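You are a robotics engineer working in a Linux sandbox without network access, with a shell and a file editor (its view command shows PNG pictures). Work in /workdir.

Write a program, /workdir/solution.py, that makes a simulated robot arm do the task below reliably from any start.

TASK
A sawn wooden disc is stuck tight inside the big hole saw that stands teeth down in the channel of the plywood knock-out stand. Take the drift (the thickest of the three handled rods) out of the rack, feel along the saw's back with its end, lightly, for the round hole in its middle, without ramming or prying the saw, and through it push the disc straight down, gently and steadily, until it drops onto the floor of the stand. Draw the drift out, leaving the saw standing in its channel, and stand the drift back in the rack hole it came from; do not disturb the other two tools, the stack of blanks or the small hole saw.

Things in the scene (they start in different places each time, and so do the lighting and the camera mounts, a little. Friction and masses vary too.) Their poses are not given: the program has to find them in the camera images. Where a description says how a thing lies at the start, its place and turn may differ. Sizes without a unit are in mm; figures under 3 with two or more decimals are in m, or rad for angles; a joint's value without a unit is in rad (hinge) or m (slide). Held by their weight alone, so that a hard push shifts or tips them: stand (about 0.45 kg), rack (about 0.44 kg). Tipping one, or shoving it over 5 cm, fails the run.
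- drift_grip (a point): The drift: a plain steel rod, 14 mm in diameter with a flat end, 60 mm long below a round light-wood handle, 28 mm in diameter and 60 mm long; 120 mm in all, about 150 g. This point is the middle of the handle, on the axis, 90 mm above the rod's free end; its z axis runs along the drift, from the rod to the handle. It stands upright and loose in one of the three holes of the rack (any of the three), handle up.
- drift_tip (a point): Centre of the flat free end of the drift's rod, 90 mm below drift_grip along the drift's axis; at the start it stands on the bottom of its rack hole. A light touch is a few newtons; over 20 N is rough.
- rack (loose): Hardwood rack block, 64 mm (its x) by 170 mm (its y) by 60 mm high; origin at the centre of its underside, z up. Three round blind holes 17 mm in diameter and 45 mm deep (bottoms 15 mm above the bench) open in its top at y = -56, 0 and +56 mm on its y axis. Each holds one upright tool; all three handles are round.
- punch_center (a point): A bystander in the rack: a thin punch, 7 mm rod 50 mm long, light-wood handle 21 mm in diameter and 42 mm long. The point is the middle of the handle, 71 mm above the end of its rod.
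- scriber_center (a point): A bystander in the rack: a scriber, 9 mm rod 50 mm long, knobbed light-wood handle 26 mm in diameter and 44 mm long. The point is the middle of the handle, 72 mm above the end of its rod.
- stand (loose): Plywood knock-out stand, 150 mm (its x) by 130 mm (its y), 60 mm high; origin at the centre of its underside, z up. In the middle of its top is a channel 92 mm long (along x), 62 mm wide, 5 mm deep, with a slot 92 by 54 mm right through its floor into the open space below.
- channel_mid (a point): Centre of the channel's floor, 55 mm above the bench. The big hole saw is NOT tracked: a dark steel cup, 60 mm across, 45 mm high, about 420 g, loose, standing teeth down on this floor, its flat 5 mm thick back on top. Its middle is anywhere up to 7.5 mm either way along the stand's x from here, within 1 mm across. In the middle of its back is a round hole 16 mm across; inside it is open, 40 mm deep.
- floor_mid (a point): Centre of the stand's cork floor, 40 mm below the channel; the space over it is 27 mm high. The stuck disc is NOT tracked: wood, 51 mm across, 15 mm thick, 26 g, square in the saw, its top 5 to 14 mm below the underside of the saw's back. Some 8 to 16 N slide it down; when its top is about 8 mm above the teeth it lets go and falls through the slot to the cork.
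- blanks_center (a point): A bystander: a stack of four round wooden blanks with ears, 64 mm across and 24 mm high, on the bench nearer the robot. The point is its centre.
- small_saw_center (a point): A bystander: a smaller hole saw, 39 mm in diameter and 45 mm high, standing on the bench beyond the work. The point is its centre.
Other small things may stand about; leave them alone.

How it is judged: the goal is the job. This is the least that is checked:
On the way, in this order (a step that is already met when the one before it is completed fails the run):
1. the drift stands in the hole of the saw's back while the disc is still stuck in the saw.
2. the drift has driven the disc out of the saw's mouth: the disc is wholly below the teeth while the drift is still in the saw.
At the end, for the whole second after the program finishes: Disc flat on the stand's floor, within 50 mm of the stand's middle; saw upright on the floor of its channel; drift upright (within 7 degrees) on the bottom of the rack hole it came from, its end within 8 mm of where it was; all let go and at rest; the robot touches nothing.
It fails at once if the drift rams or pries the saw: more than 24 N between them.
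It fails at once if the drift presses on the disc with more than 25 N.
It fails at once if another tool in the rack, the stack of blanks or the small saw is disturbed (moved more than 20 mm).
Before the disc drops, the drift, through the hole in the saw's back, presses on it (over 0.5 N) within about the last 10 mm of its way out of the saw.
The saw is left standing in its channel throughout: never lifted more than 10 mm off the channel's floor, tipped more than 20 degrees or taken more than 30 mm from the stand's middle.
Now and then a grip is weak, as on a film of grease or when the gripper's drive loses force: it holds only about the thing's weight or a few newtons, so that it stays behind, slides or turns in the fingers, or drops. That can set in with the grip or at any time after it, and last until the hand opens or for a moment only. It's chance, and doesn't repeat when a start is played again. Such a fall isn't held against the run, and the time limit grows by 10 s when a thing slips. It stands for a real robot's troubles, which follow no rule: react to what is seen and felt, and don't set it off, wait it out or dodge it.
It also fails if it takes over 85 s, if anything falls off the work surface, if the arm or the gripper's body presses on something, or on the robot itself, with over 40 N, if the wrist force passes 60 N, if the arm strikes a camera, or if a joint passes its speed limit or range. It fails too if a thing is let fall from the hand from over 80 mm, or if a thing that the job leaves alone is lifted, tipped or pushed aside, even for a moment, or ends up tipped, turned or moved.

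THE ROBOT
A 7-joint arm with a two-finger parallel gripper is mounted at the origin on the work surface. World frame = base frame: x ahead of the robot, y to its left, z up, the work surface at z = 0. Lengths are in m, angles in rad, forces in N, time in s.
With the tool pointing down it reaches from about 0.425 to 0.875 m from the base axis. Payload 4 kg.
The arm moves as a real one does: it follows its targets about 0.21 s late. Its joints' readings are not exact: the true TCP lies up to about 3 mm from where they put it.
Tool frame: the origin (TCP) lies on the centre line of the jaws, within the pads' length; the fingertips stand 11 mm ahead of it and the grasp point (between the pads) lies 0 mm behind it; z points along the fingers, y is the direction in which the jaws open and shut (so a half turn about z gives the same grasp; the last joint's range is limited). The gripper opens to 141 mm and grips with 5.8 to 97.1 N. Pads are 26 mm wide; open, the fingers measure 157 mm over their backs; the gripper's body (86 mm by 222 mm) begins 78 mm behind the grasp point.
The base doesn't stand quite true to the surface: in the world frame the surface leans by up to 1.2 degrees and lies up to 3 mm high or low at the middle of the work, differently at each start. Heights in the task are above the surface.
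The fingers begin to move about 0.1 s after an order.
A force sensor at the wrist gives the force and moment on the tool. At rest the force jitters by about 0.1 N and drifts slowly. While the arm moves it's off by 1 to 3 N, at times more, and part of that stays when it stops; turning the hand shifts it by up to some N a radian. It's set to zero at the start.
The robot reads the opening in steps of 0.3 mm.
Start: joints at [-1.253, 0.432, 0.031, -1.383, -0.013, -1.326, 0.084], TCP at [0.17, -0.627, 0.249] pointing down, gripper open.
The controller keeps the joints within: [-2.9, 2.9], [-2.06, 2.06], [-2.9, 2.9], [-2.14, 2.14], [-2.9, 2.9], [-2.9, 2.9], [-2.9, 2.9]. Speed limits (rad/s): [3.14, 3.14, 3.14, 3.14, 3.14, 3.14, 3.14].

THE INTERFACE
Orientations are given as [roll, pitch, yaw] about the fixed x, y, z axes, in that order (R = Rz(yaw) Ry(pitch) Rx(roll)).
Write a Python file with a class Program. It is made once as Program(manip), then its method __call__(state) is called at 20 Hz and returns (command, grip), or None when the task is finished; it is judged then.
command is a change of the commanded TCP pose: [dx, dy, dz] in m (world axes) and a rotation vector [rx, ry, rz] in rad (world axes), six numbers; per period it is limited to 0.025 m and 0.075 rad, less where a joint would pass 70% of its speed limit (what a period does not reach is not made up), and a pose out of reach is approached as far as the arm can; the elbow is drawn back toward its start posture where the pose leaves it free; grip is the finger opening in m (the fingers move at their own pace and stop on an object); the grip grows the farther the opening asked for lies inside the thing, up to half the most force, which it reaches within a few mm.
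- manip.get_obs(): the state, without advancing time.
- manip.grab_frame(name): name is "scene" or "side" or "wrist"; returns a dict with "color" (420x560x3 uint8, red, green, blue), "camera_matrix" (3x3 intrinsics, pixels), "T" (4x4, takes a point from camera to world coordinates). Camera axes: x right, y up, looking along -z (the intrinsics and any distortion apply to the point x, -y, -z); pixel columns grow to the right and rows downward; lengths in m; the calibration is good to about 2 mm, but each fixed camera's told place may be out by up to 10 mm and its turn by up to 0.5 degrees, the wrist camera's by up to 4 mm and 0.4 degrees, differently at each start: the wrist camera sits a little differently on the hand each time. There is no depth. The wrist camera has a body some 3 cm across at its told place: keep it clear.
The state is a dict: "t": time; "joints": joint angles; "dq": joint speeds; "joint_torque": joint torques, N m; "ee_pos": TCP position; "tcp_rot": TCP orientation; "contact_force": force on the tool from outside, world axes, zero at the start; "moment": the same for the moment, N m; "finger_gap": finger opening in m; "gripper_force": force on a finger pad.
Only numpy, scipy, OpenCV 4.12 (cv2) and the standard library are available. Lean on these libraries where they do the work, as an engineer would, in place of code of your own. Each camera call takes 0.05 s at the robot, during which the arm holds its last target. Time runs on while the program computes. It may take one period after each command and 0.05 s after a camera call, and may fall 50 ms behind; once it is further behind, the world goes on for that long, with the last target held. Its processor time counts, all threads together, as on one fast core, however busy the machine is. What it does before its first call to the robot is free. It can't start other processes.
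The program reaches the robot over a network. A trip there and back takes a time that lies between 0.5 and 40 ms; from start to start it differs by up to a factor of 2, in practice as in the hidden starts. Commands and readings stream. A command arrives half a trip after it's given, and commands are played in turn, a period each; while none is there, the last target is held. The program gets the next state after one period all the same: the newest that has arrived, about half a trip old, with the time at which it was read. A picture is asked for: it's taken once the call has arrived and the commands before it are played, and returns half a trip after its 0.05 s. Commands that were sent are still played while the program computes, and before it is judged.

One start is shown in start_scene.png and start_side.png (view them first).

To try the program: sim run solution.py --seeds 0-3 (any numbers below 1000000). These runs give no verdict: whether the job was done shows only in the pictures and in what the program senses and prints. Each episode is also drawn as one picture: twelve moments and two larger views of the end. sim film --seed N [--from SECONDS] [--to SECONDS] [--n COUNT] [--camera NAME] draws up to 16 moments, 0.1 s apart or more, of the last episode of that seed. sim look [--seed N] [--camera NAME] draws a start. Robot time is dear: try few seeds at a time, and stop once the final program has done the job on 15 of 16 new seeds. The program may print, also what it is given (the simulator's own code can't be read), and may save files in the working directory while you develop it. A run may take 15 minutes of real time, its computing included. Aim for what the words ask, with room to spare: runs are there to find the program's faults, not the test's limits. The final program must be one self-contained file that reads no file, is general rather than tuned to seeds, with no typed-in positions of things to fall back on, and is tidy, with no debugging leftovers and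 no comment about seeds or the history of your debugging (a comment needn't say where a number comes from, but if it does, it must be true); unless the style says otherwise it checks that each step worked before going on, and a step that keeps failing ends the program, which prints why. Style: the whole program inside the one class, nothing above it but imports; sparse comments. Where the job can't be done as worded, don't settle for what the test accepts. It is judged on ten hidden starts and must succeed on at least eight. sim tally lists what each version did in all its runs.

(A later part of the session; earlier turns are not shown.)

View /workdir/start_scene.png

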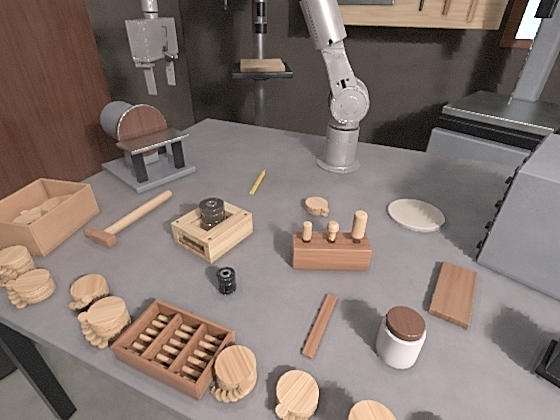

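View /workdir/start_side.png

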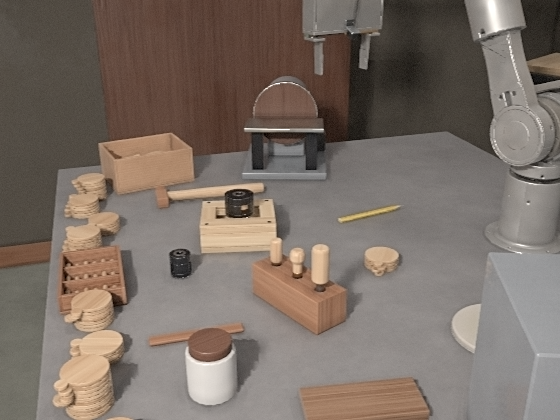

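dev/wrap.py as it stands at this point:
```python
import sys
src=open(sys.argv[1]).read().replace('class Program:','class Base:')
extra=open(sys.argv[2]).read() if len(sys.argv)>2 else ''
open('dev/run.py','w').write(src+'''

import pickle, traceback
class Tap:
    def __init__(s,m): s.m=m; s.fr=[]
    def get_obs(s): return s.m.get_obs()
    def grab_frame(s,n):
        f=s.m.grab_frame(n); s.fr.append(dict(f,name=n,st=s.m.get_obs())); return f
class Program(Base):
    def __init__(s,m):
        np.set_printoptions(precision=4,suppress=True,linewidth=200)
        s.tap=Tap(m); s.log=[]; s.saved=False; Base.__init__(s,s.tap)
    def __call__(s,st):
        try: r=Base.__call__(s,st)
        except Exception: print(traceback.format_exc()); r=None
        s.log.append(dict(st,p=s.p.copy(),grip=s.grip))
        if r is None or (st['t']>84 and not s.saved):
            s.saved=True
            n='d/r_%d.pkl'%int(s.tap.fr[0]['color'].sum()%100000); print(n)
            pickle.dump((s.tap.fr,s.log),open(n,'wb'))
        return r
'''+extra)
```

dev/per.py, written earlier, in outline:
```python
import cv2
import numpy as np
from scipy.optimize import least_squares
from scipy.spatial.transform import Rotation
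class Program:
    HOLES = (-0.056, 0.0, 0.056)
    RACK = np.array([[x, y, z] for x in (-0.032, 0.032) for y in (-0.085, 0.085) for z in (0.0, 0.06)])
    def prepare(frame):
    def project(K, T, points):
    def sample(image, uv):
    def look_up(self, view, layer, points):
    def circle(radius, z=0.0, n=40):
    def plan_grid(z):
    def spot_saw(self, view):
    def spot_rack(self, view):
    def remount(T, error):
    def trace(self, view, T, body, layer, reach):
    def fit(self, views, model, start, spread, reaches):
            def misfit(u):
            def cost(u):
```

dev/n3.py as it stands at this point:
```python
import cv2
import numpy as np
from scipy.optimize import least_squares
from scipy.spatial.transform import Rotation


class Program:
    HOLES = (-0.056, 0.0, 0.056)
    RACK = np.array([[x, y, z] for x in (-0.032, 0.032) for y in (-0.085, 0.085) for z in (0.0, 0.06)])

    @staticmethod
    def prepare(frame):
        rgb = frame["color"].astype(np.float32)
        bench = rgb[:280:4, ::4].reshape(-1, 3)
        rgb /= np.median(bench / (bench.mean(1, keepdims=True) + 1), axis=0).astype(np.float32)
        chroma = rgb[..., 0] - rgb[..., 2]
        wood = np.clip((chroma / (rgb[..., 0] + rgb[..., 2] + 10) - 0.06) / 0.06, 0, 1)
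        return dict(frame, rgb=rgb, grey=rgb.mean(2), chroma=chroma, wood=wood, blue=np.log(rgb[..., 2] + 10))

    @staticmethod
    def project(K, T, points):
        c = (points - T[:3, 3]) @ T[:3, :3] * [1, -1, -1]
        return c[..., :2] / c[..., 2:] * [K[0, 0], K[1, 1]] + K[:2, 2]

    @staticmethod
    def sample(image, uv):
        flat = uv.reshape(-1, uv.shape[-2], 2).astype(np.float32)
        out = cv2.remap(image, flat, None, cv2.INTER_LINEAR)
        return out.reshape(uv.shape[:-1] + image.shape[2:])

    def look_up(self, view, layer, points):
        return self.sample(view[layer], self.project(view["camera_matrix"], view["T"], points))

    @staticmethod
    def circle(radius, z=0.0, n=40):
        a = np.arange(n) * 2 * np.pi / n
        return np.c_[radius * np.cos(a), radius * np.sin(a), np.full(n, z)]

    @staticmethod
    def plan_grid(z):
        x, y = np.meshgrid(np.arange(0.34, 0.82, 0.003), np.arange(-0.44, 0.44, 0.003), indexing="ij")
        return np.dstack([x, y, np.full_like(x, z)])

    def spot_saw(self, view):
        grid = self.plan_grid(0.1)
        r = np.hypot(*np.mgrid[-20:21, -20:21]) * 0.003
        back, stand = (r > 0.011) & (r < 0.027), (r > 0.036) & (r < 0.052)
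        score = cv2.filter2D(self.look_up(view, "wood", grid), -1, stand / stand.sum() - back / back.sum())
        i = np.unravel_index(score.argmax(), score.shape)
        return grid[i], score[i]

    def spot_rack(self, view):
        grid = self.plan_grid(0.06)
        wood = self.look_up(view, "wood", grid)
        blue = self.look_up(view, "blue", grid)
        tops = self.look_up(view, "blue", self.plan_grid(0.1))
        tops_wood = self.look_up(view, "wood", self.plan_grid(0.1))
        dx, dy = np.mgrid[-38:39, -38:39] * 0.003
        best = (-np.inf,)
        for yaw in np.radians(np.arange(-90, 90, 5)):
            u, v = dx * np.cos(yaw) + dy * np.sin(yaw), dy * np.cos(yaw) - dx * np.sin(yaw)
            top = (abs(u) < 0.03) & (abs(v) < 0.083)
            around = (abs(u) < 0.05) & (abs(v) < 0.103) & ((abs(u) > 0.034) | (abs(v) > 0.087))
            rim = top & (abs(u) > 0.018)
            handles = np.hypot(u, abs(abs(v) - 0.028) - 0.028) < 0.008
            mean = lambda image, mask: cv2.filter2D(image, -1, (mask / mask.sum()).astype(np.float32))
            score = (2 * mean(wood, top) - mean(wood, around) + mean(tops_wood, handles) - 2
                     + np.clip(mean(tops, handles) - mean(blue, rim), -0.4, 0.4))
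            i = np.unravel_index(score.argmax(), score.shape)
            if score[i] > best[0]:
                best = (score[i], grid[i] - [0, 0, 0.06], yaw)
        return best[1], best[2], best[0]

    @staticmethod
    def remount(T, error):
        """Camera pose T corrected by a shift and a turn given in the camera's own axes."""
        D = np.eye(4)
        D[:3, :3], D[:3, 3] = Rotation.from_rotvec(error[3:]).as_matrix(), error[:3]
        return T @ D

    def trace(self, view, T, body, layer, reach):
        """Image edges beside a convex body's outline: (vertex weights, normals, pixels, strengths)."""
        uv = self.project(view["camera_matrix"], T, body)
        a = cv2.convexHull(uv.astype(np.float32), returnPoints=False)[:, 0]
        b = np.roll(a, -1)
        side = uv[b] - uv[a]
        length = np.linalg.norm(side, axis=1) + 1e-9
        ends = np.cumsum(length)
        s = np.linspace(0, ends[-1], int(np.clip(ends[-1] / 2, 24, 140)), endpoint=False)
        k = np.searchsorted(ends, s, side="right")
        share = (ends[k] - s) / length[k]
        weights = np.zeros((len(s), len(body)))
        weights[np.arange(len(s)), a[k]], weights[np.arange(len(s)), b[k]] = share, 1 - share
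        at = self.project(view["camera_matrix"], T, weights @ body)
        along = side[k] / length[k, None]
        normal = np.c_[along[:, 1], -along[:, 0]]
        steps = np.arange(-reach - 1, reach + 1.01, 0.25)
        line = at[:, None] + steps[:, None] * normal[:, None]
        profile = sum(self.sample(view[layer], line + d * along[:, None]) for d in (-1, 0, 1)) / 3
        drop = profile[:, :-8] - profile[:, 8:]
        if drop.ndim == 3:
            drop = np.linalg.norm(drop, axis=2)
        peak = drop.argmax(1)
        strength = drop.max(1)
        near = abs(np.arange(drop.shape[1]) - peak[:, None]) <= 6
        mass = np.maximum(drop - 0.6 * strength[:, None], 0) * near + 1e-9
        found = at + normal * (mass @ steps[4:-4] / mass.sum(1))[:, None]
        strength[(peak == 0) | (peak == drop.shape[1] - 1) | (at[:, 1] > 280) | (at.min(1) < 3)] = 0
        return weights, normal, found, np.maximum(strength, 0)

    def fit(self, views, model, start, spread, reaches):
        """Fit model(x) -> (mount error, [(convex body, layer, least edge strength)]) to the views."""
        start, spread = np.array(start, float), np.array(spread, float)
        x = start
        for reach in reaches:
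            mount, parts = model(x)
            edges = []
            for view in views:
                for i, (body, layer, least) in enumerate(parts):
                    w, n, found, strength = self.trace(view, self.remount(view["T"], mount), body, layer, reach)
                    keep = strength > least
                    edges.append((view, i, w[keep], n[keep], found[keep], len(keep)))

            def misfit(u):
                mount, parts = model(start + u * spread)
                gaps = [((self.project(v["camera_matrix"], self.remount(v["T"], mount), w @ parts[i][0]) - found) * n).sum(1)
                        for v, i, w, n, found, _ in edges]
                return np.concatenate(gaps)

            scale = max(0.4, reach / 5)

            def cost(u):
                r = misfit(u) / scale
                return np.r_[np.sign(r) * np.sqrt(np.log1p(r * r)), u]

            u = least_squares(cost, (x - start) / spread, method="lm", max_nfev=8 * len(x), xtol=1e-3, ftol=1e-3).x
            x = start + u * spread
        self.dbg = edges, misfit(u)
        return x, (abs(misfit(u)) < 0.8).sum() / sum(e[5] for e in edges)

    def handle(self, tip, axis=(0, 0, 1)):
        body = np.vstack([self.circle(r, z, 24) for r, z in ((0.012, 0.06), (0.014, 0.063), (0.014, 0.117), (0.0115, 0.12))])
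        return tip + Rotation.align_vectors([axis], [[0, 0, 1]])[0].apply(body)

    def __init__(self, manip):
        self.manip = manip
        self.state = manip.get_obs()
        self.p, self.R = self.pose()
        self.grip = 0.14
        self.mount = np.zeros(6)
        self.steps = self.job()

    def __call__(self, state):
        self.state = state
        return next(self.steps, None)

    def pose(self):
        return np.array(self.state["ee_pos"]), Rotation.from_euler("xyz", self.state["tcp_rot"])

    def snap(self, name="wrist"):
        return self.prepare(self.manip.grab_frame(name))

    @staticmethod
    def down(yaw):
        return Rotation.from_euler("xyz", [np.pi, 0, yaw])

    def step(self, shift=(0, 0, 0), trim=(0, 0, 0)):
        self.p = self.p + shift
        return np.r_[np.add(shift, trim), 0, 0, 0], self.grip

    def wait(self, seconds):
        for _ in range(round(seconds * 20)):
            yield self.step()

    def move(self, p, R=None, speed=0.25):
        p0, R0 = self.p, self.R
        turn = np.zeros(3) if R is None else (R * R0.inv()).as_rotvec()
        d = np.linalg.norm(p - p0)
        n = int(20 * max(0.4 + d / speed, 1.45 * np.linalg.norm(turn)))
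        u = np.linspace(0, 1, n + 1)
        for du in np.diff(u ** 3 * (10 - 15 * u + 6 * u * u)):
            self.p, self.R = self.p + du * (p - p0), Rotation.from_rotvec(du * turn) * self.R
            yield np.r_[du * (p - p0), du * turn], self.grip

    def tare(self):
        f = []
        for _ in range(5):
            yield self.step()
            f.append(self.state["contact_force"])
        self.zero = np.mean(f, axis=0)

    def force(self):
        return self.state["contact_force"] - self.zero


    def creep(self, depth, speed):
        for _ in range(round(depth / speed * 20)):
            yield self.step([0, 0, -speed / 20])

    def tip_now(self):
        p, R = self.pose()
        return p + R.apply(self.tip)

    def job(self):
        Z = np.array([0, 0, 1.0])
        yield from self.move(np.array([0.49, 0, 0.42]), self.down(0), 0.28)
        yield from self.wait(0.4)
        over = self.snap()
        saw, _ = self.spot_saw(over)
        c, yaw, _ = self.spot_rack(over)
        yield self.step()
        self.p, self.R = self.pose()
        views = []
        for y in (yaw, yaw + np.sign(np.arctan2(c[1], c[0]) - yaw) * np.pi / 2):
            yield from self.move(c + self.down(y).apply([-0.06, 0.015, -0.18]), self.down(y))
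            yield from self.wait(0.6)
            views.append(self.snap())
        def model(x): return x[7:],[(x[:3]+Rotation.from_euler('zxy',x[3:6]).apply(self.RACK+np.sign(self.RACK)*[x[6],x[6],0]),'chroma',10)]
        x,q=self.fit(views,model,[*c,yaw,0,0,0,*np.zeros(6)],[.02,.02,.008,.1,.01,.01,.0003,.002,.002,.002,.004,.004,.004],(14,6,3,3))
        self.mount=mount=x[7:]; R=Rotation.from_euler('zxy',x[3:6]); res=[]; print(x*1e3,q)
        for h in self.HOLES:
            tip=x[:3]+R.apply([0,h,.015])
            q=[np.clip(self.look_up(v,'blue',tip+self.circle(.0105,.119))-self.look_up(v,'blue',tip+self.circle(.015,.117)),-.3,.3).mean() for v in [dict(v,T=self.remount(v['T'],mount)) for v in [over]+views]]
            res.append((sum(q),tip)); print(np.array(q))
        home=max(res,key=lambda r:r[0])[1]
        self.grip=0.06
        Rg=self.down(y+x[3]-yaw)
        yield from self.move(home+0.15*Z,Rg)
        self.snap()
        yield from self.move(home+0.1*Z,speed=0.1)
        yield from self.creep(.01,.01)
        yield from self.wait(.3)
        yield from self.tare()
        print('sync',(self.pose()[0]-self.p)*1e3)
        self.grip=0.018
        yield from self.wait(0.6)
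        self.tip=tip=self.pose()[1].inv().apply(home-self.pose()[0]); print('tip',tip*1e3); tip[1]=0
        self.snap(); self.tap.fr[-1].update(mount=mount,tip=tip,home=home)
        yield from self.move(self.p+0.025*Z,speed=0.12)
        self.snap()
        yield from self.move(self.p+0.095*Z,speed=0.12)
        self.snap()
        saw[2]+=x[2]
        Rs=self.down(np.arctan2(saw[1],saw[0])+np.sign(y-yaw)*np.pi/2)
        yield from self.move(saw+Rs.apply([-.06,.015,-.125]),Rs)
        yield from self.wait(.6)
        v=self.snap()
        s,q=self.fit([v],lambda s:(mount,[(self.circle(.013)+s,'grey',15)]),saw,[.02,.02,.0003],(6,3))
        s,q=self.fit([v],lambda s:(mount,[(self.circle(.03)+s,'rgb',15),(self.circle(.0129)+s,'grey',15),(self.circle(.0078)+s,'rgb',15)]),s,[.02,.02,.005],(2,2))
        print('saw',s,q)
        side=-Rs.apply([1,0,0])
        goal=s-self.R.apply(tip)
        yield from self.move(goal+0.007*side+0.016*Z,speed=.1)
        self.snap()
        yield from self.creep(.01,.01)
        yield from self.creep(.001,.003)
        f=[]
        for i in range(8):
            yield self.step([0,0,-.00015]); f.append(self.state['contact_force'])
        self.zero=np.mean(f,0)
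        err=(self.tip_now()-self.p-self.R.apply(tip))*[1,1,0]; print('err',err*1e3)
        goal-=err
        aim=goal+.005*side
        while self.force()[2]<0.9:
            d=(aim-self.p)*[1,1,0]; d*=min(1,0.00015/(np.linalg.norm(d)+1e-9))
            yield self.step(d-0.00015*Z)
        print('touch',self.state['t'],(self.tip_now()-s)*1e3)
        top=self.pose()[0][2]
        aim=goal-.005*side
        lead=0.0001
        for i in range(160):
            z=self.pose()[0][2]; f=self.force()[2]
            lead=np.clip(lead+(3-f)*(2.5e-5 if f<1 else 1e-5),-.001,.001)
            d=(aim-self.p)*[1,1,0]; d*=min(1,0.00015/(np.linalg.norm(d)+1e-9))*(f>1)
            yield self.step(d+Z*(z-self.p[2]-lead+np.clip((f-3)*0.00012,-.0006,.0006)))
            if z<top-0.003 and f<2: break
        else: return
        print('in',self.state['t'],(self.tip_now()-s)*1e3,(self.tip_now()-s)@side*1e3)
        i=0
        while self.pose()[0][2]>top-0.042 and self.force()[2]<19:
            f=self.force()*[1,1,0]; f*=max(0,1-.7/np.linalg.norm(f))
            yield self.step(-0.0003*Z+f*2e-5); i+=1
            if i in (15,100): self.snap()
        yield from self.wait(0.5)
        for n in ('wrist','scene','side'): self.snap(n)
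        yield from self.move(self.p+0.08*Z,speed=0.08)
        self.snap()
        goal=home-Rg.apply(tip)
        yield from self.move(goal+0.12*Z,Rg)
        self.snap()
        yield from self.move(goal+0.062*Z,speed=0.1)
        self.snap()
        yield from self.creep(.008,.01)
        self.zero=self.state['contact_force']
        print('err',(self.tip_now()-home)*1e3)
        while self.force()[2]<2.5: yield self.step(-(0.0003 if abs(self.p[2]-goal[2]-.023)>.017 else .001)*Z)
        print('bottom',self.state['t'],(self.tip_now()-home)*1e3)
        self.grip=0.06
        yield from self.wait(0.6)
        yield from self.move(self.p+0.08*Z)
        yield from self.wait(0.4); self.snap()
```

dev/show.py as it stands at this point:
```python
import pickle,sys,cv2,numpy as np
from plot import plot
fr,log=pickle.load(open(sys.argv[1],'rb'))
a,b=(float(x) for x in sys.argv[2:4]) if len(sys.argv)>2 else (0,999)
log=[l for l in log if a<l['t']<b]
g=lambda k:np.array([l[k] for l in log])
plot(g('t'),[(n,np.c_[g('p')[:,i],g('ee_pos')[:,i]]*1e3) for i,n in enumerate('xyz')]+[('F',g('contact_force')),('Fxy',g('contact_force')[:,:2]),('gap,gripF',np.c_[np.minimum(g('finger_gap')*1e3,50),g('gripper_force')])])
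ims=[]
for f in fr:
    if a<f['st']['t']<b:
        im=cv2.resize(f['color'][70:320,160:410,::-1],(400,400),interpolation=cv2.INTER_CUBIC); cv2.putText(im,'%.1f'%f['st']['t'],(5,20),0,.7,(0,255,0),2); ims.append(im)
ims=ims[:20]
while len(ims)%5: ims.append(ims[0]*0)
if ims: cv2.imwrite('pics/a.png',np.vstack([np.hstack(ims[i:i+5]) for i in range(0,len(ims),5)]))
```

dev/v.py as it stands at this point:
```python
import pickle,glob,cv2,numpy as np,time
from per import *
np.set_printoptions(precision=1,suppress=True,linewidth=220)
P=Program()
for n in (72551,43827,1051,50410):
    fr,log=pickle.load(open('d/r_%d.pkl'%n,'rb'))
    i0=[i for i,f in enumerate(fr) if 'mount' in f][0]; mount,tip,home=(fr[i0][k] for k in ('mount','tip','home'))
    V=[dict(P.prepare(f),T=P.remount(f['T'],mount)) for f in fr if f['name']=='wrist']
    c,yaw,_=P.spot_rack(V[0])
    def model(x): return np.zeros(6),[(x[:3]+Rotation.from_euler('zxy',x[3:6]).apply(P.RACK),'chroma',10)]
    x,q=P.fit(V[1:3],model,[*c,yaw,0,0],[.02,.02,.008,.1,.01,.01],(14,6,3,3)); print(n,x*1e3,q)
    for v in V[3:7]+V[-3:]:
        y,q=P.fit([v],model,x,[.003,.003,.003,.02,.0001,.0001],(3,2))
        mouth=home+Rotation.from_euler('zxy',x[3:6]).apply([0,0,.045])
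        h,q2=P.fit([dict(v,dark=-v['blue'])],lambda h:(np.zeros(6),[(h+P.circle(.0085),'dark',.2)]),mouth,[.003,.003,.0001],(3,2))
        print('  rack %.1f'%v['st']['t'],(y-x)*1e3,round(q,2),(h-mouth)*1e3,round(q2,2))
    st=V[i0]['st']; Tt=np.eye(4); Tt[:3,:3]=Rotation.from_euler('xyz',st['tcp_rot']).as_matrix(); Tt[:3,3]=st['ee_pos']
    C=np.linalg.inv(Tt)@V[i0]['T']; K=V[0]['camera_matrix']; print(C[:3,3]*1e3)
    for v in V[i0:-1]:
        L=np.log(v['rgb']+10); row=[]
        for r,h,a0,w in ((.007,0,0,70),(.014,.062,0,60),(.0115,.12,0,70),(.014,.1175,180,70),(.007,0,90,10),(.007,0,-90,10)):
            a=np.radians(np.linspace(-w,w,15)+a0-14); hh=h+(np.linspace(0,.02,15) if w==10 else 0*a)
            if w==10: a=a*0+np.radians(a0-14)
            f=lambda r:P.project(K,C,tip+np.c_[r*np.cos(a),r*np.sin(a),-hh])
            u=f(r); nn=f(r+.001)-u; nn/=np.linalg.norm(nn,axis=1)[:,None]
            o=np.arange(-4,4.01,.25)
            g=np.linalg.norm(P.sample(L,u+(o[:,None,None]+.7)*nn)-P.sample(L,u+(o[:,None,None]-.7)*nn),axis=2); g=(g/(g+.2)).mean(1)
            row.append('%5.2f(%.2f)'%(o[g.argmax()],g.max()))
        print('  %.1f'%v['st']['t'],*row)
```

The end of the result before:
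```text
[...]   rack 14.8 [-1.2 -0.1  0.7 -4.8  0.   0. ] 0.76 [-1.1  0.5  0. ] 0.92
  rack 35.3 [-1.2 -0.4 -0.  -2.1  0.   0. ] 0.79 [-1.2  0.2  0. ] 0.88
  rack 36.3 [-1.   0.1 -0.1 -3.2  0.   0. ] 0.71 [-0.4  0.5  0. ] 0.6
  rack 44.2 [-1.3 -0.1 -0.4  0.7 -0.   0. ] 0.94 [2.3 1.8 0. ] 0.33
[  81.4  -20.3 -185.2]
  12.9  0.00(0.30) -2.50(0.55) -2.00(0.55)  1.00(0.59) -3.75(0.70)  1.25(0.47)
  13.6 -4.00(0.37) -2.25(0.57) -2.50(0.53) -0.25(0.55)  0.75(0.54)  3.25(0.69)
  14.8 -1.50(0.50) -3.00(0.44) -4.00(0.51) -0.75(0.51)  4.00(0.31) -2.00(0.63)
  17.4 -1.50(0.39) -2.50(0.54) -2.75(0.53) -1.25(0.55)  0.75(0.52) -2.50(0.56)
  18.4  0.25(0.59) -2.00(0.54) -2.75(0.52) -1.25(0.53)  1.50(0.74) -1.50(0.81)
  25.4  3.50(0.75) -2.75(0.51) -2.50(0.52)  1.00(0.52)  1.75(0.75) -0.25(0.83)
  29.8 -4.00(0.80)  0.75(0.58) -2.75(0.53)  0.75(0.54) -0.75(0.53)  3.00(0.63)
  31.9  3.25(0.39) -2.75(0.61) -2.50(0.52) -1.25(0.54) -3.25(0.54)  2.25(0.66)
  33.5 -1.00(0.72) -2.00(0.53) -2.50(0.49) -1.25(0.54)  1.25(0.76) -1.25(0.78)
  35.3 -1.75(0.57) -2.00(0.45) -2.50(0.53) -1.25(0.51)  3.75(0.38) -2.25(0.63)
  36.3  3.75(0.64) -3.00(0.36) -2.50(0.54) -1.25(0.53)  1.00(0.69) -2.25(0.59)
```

```bash
cd /workdir; python3 - <<'E'
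s=open('dev/n3.py').read()
a=s.index("        yield from self.move(self.p+0.025*Z")
s=s[:a]+'''        self.grip=0.031
        yield from self.wait(.3)
        p0=self.p.copy()
        for dz,th in ((-.015,0),(-.007,0),(.006,0),(.014,0),(.026,0),(.008,.07),(0,-.07),(-.004,0)):
            yield from self.move(p0+dz*Z,Rg*Rotation.from_rotvec([0,th,0]),speed=.1)
            yield from self.wait(.3); self.snap()
        yield from self.move(p0); yield from self.wait(.8)
        self.grip=0.02; yield from self.wait(.4); print('lift',self.state['t'])
        yield from self.move(self.p+0.12*Z,speed=.1)
        self.snap()
        yield from self.move((saw+home)*[.5,.5,0]+[.03,0,.225])
        self.grip=0.06
        yield from self.move(np.array([0.49, 0, 0.42]), self.down(0), 0.28)
        yield from self.wait(.5)
        for n in ('wrist','scene','side'): self.snap(n)
        yield from self.move((saw+home)*[.5,.5,0]+[-.02,0,.17])
        yield from self.wait(.5); self.snap()
'''
open('dev/n4.py','w').write(s)
E
python3 dev/wrap.py dev/n4.py; sim run dev/run.py --seeds 10-12 | grep -v '^    \['; cat > dev/v2.py <<'E'
import pickle,glob,cv2,os,numpy as np
fs=sorted(glob.glob('d/r_*'),key=os.path.getmtime)[-3:]
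cv2.imwrite('pics/a.png',np.vstack([np.hstack([pickle.load(open(f,'rb'))[0][i]['color'][:,:,::-1] for i in (-4,-2,-1)]) for f in fs]))
for f in glob.glob('d/r_*'):
    log=pickle.load(open(f,'rb'))[1]; l=min(log,key=lambda l:l['joints'][3]); print(f,np.hypot(*l['ee_pos'][:2]).round(3),l['ee_pos'][2].round(3),l['joints'].round(2))
E
python3 dev/v2.py
```

View /workdir/pics/a.png

```text
seed 10: ran (31.32 s, 0.53 s of it while the program computed)
  peaks (forces smoothed over 0.04 s; joint_speed as a share of its limit): {'wrist_N': 3.17, 'joint_speed': 0.41}
  printed:
    sync [-1.0137 -0.4305 -0.7092]
    tip [ 0.0274  0.4226 89.6473]
    lift 21.8833
    d/r_5630.pkl
seed 11: ran (30.99 s, 0.46 s of it while the program computed)
  peaks (forces smoothed over 0.04 s; joint_speed as a share of its limit): {'wrist_N': 3.27, 'joint_speed': 0.45}
  printed:
    sync [-0.5608  0.4091 -0.4035]
    tip [-0.5232  0.4786 89.4611]
    lift 22.0167
    d/r_22750.pkl
seed 12: ran (31.39 s, 0.44 s of it while the program computed)
  peaks (forces smoothed over 0.04 s; joint_speed as a share of its limit): {'wrist_N': 2.89, 'joint_speed': 0.43}
  printed:
    sync [-0.0748  0.2726 -0.3086]
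    tip [ 0.193  -0.4644 88.9731]
    lift 22.0167
    d/r_56760.pkl
seed 10 drawn, picture: /workdir/pics/film_25_10.png
seed 11 drawn, picture: /workdir/pics/film_25_11.png
seed 12 drawn, picture: /workdir/pics/film_25_12.png
3 run
d/r_72551.pkl 0.549 0.151 [-0.02  0.34 -0.05 -1.77  0.02 -1.03 -1.51]
d/r_22750.pkl 0.438 0.18 [ 0.14  0.08  0.16 -2.02 -0.02 -1.05  0.49]
d/r_56760.pkl 0.51 0.18 [-0.18  0.22  0.05 -1.85 -0.01 -1.07  0.05]
d/r_5630.pkl 0.449 0.348 [-0.79 -0.02  0.22 -1.72  0.   -1.43  0.01]
d/r_50410.pkl 0.448 0.347 [-0.79 -0.02  0.22 -1.73  0.   -1.43  0.01]
d/r_1051.pkl 0.446 0.147 [-0.17  0.17 -0.12 -2.    0.03 -0.97 -1.49]
d/r_2943188.pkl 0.449 0.348 [-0.8  -0.03  0.22 -1.73  0.01 -1.43  0.  ]
d/r_43827.pkl 0.434 0.18 [-0.25  0.1  -0.03 -2.    0.   -1.04 -0.2 ]
```

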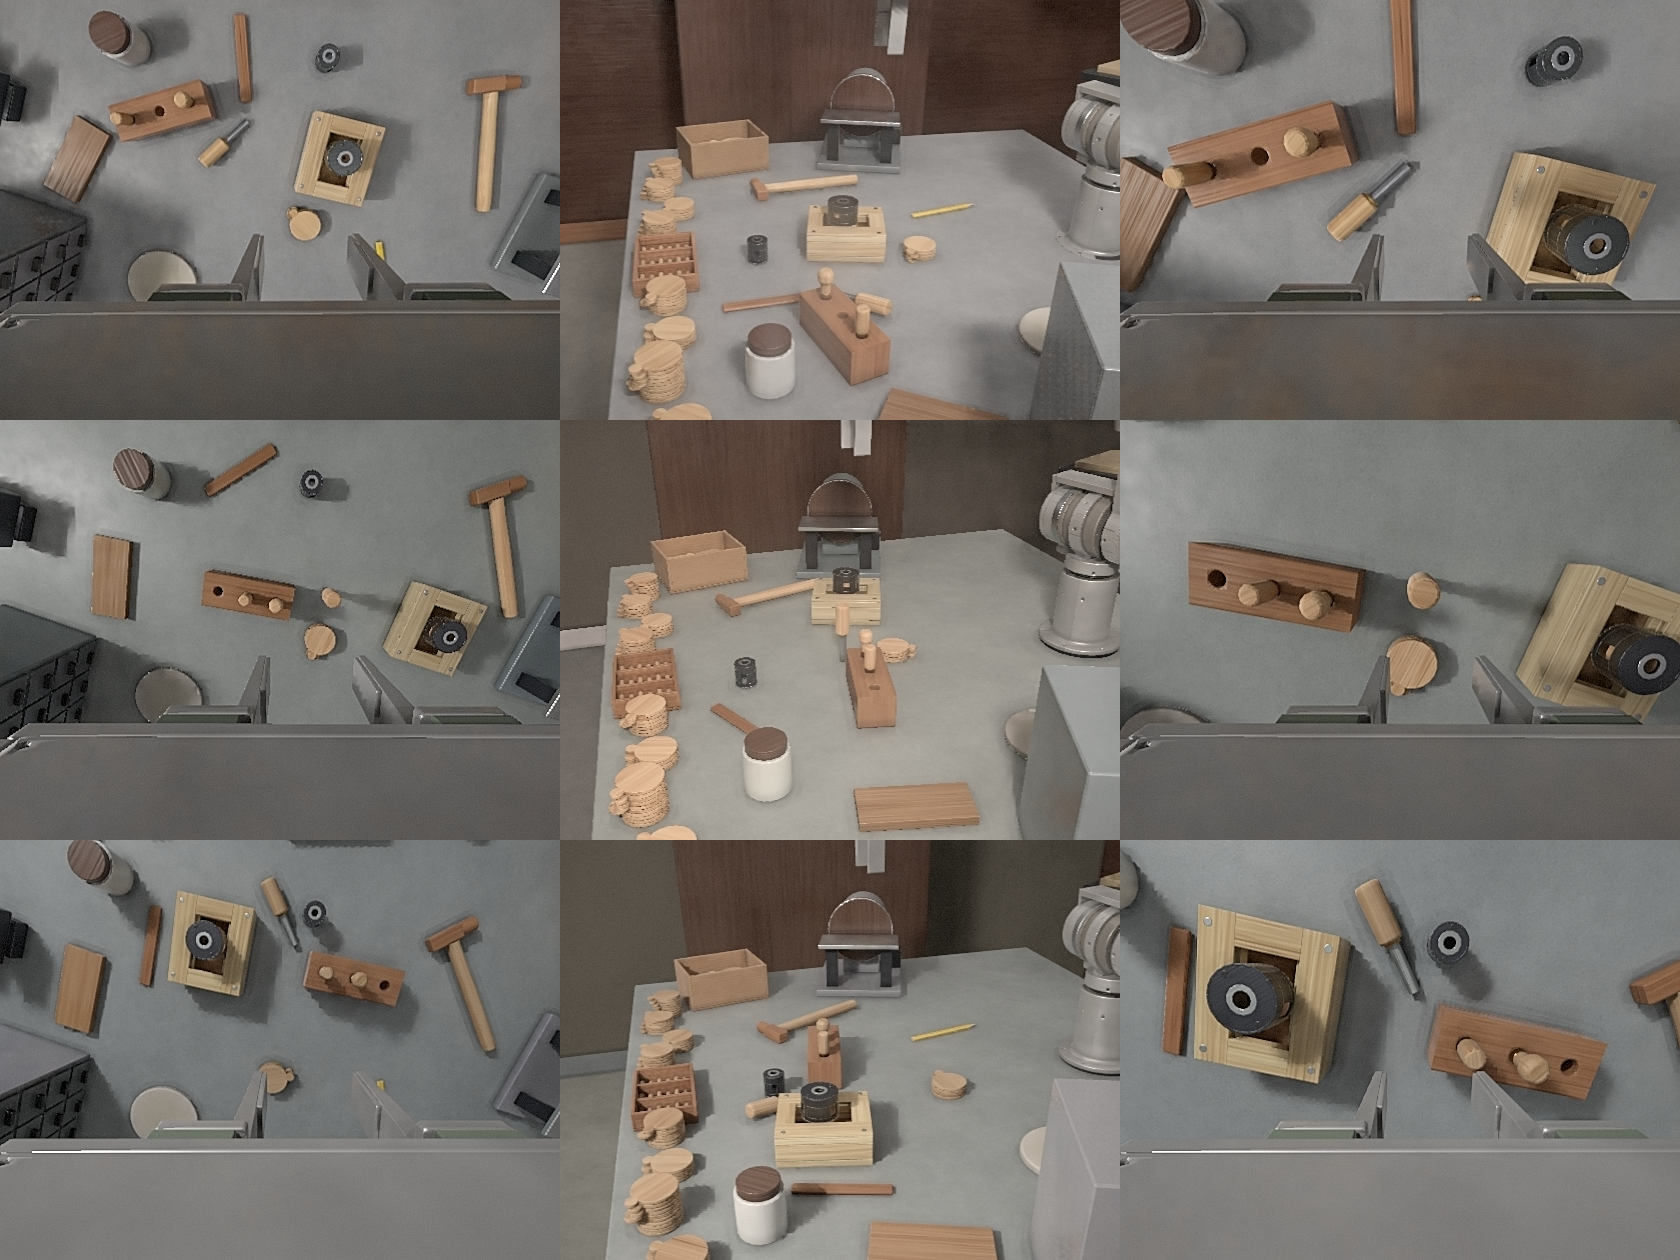

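```bash
cd /workdir; cat > dev/v.py <<'E'
import pickle,glob,cv2,numpy as np,time
from per import *
np.set_printoptions(precision=1,suppress=True,linewidth=220)
P=Program()
ARCS=((.007,0,0,80),(.014,.062,0,70),(.0115,.12,0,90),(.0138,.1175,0,70),(.0138,.1175,180,90))
def place(pts,c):
    x,g,th=(c[:,i,None] for i in range(3)); u=pts[:,2]-g
    return np.stack([x+pts[:,0]*np.cos(th)+u*np.sin(th),pts[:,1]+0*u,pts[:,0]*np.sin(th)-u*np.cos(th)],-1)
def edges(v,C,c,rod):
    L=v['L']; out=0
    for (r,h,a0,w),wt in zip(ARCS,(1*rod,1,.5,.5,.7)):
        a=np.radians(np.linspace(-w,w,13)+a0-14); d=.0005+.0002*(h<.1)
        s=[]
        for rr in (r-d,r+d):
            uv=P.project(v['camera_matrix'],C,place(np.c_[rr*np.cos(a),rr*np.sin(a),h+0*a],c)); s.append(P.sample(L,uv))
        g=np.linalg.norm(s[0]-s[1],axis=2); out=out+wt*(g/(g+.25)).mean(1)
    return out
TOP=np.vstack([P.circle(r,.12,int(r*4000)) for r in np.arange(.002,.0141,.0015)])
def grain(v,C,c):
    t=P.sample(v['H'],P.project(v['camera_matrix'],C,place(TOP,c))); t=t-t.mean(1,keepdims=True); return t/np.linalg.norm(t,axis=1,keepdims=True)
def grid(*a): return np.stack(np.meshgrid(*a,indexing='ij'),-1).reshape(-1,3)
for n in (5630,22750,56760,72551,43827,1051,50410):
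    fr,log=pickle.load(open('d/r_%d.pkl'%n,'rb'))
    i0=[i for i,f in enumerate(fr) if 'mount' in f][0]; mount,tip,home=(fr[i0][k] for k in ('mount','tip','home'))
    V=[dict(P.prepare(f),T=P.remount(f['T'],mount)) for f in fr if f['name']=='wrist']
    for v in V:
        v['L']=np.log(v['rgb']+10); l=np.log(v['grey']+10); v['H']=np.tanh((cv2.GaussianBlur(l,(0,0),.7)-cv2.GaussianBlur(l,(0,0),2))/.02)
    st=V[i0]['st']; Tt=np.eye(4); Tt[:3,:3]=Rotation.from_euler('xyz',st['tcp_rot']).as_matrix(); Tt[:3,3]=st['ee_pos']
    C=np.linalg.inv(Tt)@V[i0]['T']
    c=grid(tip[0]+np.arange(-.004,.0041,.0002),[tip[2]],[0]); c0=c[edges(V[i0],C,c,0).argmax()]; print(n,tip*1e3,c0*1e3)
    ref=grain(V[i0],C,c0[None])[0]
    cal=n in (5630,22750,56760)
    for j,v in enumerate(V[i0+1:i0+10] if cal else V[i0+1:-1]):
        t=time.process_time()
        c=grid([c0[0]],np.arange(.066,.1251,.001),np.radians(np.arange(-8,8.1,.5)))
        rod=(j==8) if cal else j in (1,2,3,7,8,9)
        e=edges(v,C,c,rod); g=grain(v,C,c)@ref
        R=Rotation.from_euler('xyz',v['st']['tcp_rot']); tr=R.inv().apply(home-v['st']['ee_pos']); ax=(R.inv()*Rotation.from_euler('xyz',st['tcp_rot'])).apply([0,0,-1])
        f=lambda s:np.r_[(c[s.argmax(),1]-c0[1])*1e3,np.degrees(c[s.argmax(),2]),s.max()*100]
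        print('  %.1f'%v['st']['t'],rod,'true',np.r_[(tr-tip)[[0,2]]*1e3,np.degrees(ax[0])] if cal and j<8 else '', 'e',f(e),'g',f(g),'sum',f(e+g-3*abs(c[:,2])),round(time.process_time()-t,3))
E
OMP_NUM_THREADS=1 python3 dev/v.py
```

```text
5630 [ 0.   0.  89.6] [-1.  89.6  0. ]
  14.3 False true [ -0.1 -14.2   0. ] e [-12.6  -3.5 134.1] g [-7.6 -5.  40.2] sum [-10.6  -2.  142.8] 0.078
  15.1 False true [ 0.  -7.8 -0. ] e [-10.6  -7.  127.2] g [-17.6   6.   41.1] sum [ -6.6  -0.5 120.7] 0.044
  16.0 False true [-0.1  6.1 -0. ] e [  1.4  -6.  134.8] g [ 0.4  5.5 39.3] sum [  6.4   0.  163.9] 0.046
  16.9 False true [-0.1 14.2 -0. ] e [  2.4  -8.  131.1] g [ 7.4  8.  43.1] sum [ 14.4   0.  154.7] 0.045
  17.7 False true [-0.  26.1 -0. ] e [ 29.4  -0.5 130.9] g [24.4  7.5 47.2] sum [ 26.4   0.  165.5] 0.046
  18.7 False true [-7.2  8.9  4. ] e [  6.4  -0.5 141.9] g [ 7.4  7.5 43.7] sum [ 12.4   3.  155.5] 0.045
  19.5 False true [ 5.3  0.2 -3.8] e [ -0.6  -3.  143.6] g [ 2.4 -8.  42.3] sum [ -1.6  -3.  161.5] 0.047
  20.3 False true [ 2.5 -4.5 -0.1] e [  1.4  -5.  129.1] g [-1.6  2.5 42.5] sum [  0.4   0.  149.4] 0.047
  23.5 True true  e [  0.4  -0.5 169.7] g [ 0.4  0.5 82. ] sum [  1.4  -0.5 243.7] 0.046
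22750 [-0.5  0.  89.5] [-0.5 89.5  0. ]
  14.4 False true [ -0.3 -14.1   0. ] e [-15.5  -2.  141.6] g [-18.5   2.5  35.9] sum [-15.5   0.5 158.3] 0.042
  15.2 False true [ 0.1 -7.3 -0. ] e [ -3.5  -1.  142.2] g [-13.5   4.   40.4] sum [ -7.5   0.5 138.4] 0.039
  16.1 False true [-0.2  6.3 -0. ] e [ -1.5  -6.5 138.8] g [-1.5  8.  49. ] sum [  5.5   0.5 142.3] 0.042
  16.9 False true [-0.2 14.4 -0. ] e [ 17.5  -0.5 136.9] g [ 7.5  8.  46.1] sum [ 15.5  -1.5 143.2] 0.044
  17.8 False true [-0.2 26.3  0. ] e [ 10.5  -8.  132.9] g [21.5  8.  26.4] sum [ 25.5  -1.  148. ] 0.042
  18.8 False true [-7.8  9.5  4. ] e [ 13.5   3.  143.8] g [ 5.5  8.  49.1] sum [ 11.5   2.  147.5] 0.044
  19.6 False true [ 4.6 -0.  -3.8] e [ -2.5  -3.  146.1] g [-9.5  3.5 25.4] sum [ -4.5  -1.  148.5] 0.045
  20.4 False true [ 0.3 -3.6 -0.1] e [ -0.5  -5.  140. ] g [-9.5  8.  39.1] sum [  0.5   0.  137.6] 0.043
  23.7 True true  e [ -4.5  -8.  168.9] g [ 0.5  4.  45. ] sum [  3.5   0.  192.4] 0.051
56760 [ 0.2  0.  89. ] [ 0.2 89.   0. ]
  14.3 False true [  0.1 -13.6  -0. ] e [-14.   -5.  131.3] g [-11.    0.   25.9] sum [-12.    0.5 139.2] 0.042
  15.2 False true [ 0.1 -6.8 -0. ] e [ -9.   -1.5 138. ] g [-2.  -3.  33.2] sum [ -5.    0.  161.6] 0.047
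  16.1 False true [ 0.1  6.8 -0. ] e [  5.   -0.5 134.4] g [ 3.   5.5 49.5] sum [  8.    0.5 162.9] 0.048
  16.9 False true [ 0.1 14.9 -0. ] e [ 12.   -1.  135.4] g [11.   7.5 49.6] sum [ 16.    0.5 169.5] 0.058
  17.8 False true [ 0.1 26.8 -0. ] e [ 26.   -1.  128.6] g [28.   6.5 50.7] sum [ 28.    0.  167.1] 0.046
  18.8 False true [-6.3  9.3  3.9] e [  9.    0.5 120.2] g [10.   8.  45.2] sum [ 16.    0.  142.1] 0.045
  19.6 False true [ 9.4  0.1 -3.9] e [  4.   -5.5 143.2] g [ 1.  0. 45.] sum [  3.   -1.5 168.1] 0.042
  20.4 False true [ 1.  -2.7 -0.1] e [  1.    0.5 123.7] g [-5.   7.  35.4] sum [  6.   -0.5 133.9] 0.043
  23.7 True true  e [ 36.   -4.  183.9] g [ 1.  -2.5 48.8] sum [ -1.    0.  194.8] 0.041
72551 [ 0.1  0.  89.5] [ 1.9 89.5  0. ]
  13.5 False true  e [ -0.5   2.5 146.5] g [ 0.5 -0.5 95. ] sum [ -0.5   0.5 229.4] 0.044
  14.8 True true  e [ -8.5  -6.  174.2] g [ 0.5  0.  89.8] sum [ -0.5   1.  246.3] 0.053
  17.0 True true  e [ -3.5   0.  182.1] g [-0.5  0.5 72.7] sum [ -0.5   0.5 244. ] 0.045
  18.0 True true  e [ -3.5   0.  207.2] g [-0.5  0.5 68.6] sum [ -0.5   0.5 261.1] 0.047
  24.4 False true  e [ -0.5   2.5 145.9] g [-0.5  0.5 67.3] sum [ -1.5   1.5 196.4] 0.045
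  28.8 False true  e [  2.5   0.  142.1] g [-0.5  0.5 59. ] sum [ -0.5   0.5 185.9] 0.049
  30.9 False true  e [  3.5  -3.  152.4] g [-0.5  0.5 59.5] sum [  3.5  -3.  183.5] 0.047
  32.5 True true  e [ -4.5   0.  211.5] g [ 0.5  0.  67.8] sum [ -0.5   1.  267.1] 0.048
  33.9 True true  e [ -3.5   0.5 180. ] g [ 0.5 -0.5 92.2] sum [ -0.5   0.5 249.2] 0.048
  34.9 True true  e [  0.5   1.  202.8] g [ 0.5 -0.5 94.5] sum [ -0.5   0.5 289.8] 0.05
43827 [ 0.  0. 90.] [ 1.4 90.   0. ]
  13.5 False true  e [ -5.   -2.  135.1] g [-0.  0. 98.] sum [ -0.    0.  218.8] 0.044
  14.8 True true  e [ -6.    0.  194.3] g [-0.   0.  95.8] sum [ -1.    1.  267.4] 0.047
  17.3 True true  e [ -2.    1.  210.4] g [ 1.  -1.  72.4] sum [ -1.    1.  270.3] 0.057
  18.4 True true  e [  1.    1.5 193.5] g [ 1.  -1.  76.6] sum [ -0.    0.  267.7] 0.049
  25.4 False true  e [ -0.   -0.5 134.6] g [ 1.  -1.  77.4] sum [ -0.    0.  210.6] 0.044
  29.8 False true  e [ -5.   -2.  140.4] g [ 1.  -1.  71.9] sum [ -0.    0.  204.8] 0.048
  31.9 False true  e [  2.   -5.  144.5] g [ 1.  -1.  66.8] sum [ -0.   0. 193.] 0.045
  33.6 True true  e [ -1.    0.5 204. ] g [ 1.  -1.  77.7] sum [ -1.    0.5 270.6] 0.048
  35.4 True true  e [ -6.    0.  187.6] g [-0.   0.  93.8] sum [ -1.    1.  262.4] 0.046
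  36.4 True true  e [ -7.   -0.5 192.2] g [-0.   0.  95.3] sum [ -0.    0.  267.6] 0.049
1051 [-1.4  0.  89.5] [-0.6 89.5  0. ]
  13.4 False true  e [ -4.5  -1.5 145.2] g [-0.5  0.5 89.2] sum [ -0.5   1.  219.5] 0.044
  14.6 True true  e [ -4.5  -0.5 169.7] g [ 0.5 -0.5 70.1] sum [ -0.5   0.5 230.5] 0.047
  17.0 True true  e [  0.5   2.  171. ] g [ 0.5 -0.5 41.7] sum [ -0.5   1.  197.6] 0.044
  18.0 True true  e [ -0.5   0.5 194.4] g [ 0.5 -0.5 44.7] sum [ -0.5   0.5 235.8] 0.043
  25.1 False true  e [  0.5   1.5 134.6] g [-0.5  0.5 50.3] sum [ -0.5   1.  171.4] 0.045
  29.5 False true  e [  3.5   0.  135.9] g [-0.5  0.5 57.1] sum [  0.5   0.  184.6] 0.046
  31.5 False true  e [  5.5  -6.5 142.5] g [-0.5  0.5 57.7] sum [  0.5   0.  174.5] 0.047
  33.2 True true  e [  0.5   1.  206.7] g [-0.5  0.5 45. ] sum [ -0.5   0.5 245.9] 0.046
  34.7 True true  e [  1.5   2.  167.1] g [-0.5  0.5 62.5] sum [ -0.5   0.5 225.3] 0.045
  35.7 True true  e [ -4.5  -4.5 194.9] g [-0.5  0.5 80.6] sum [ -0.5   0.5 267.8] 0.044
50410 [ 0.2  0.  89. ] [-0.8 89.   0. ]
  13.6 False true  e [ -5.   -4.  117.5] g [ 0.   0.  87.5] sum [  0.    0.  198.3] 0.046
  14.8 True true  e [ 33.   -4.5 162.7] g [ 0.   0.  76.5] sum [  0.    0.  199.1] 0.042
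  17.4 True true  e [ -4.   -1.  155.3] g [ 0.   0.  62.4] sum [  0.    0.  191.1] 0.041
  18.4 True true  e [ 12.  -6. 174.] g [ 0.   0.  63.9] sum [  1.   -1.  215.4] 0.042
  25.4 False true  e [ 36.   -3.5 125. ] g [ 0.  0. 62.] sum [  0.    0.  168.1] 0.041
  29.8 False true  e [  2.   -4.  134.9] g [-1.   1.  59.2] sum [  0.    0.  174.2] 0.042
  31.9 False true  e [  5.   -6.  139.7] g [-1.   1.  58.9] sum [  0.    0.5 171.4] 0.042
  33.5 True true  e [ -3.   -0.5 186. ] g [ 0.   0.  61.7] sum [  0.    0.  225.9] 0.043
  35.3 True true  e [ 36.   -7.5 152.6] g [ 0.   0.  76.7] sum [  0.    0.  209.6] 0.042
  36.3 True true  e [  4.   -4.5 180.3] g [ 0.   0.  78.5] sum [  0.    0.  220.2] 0.047
```

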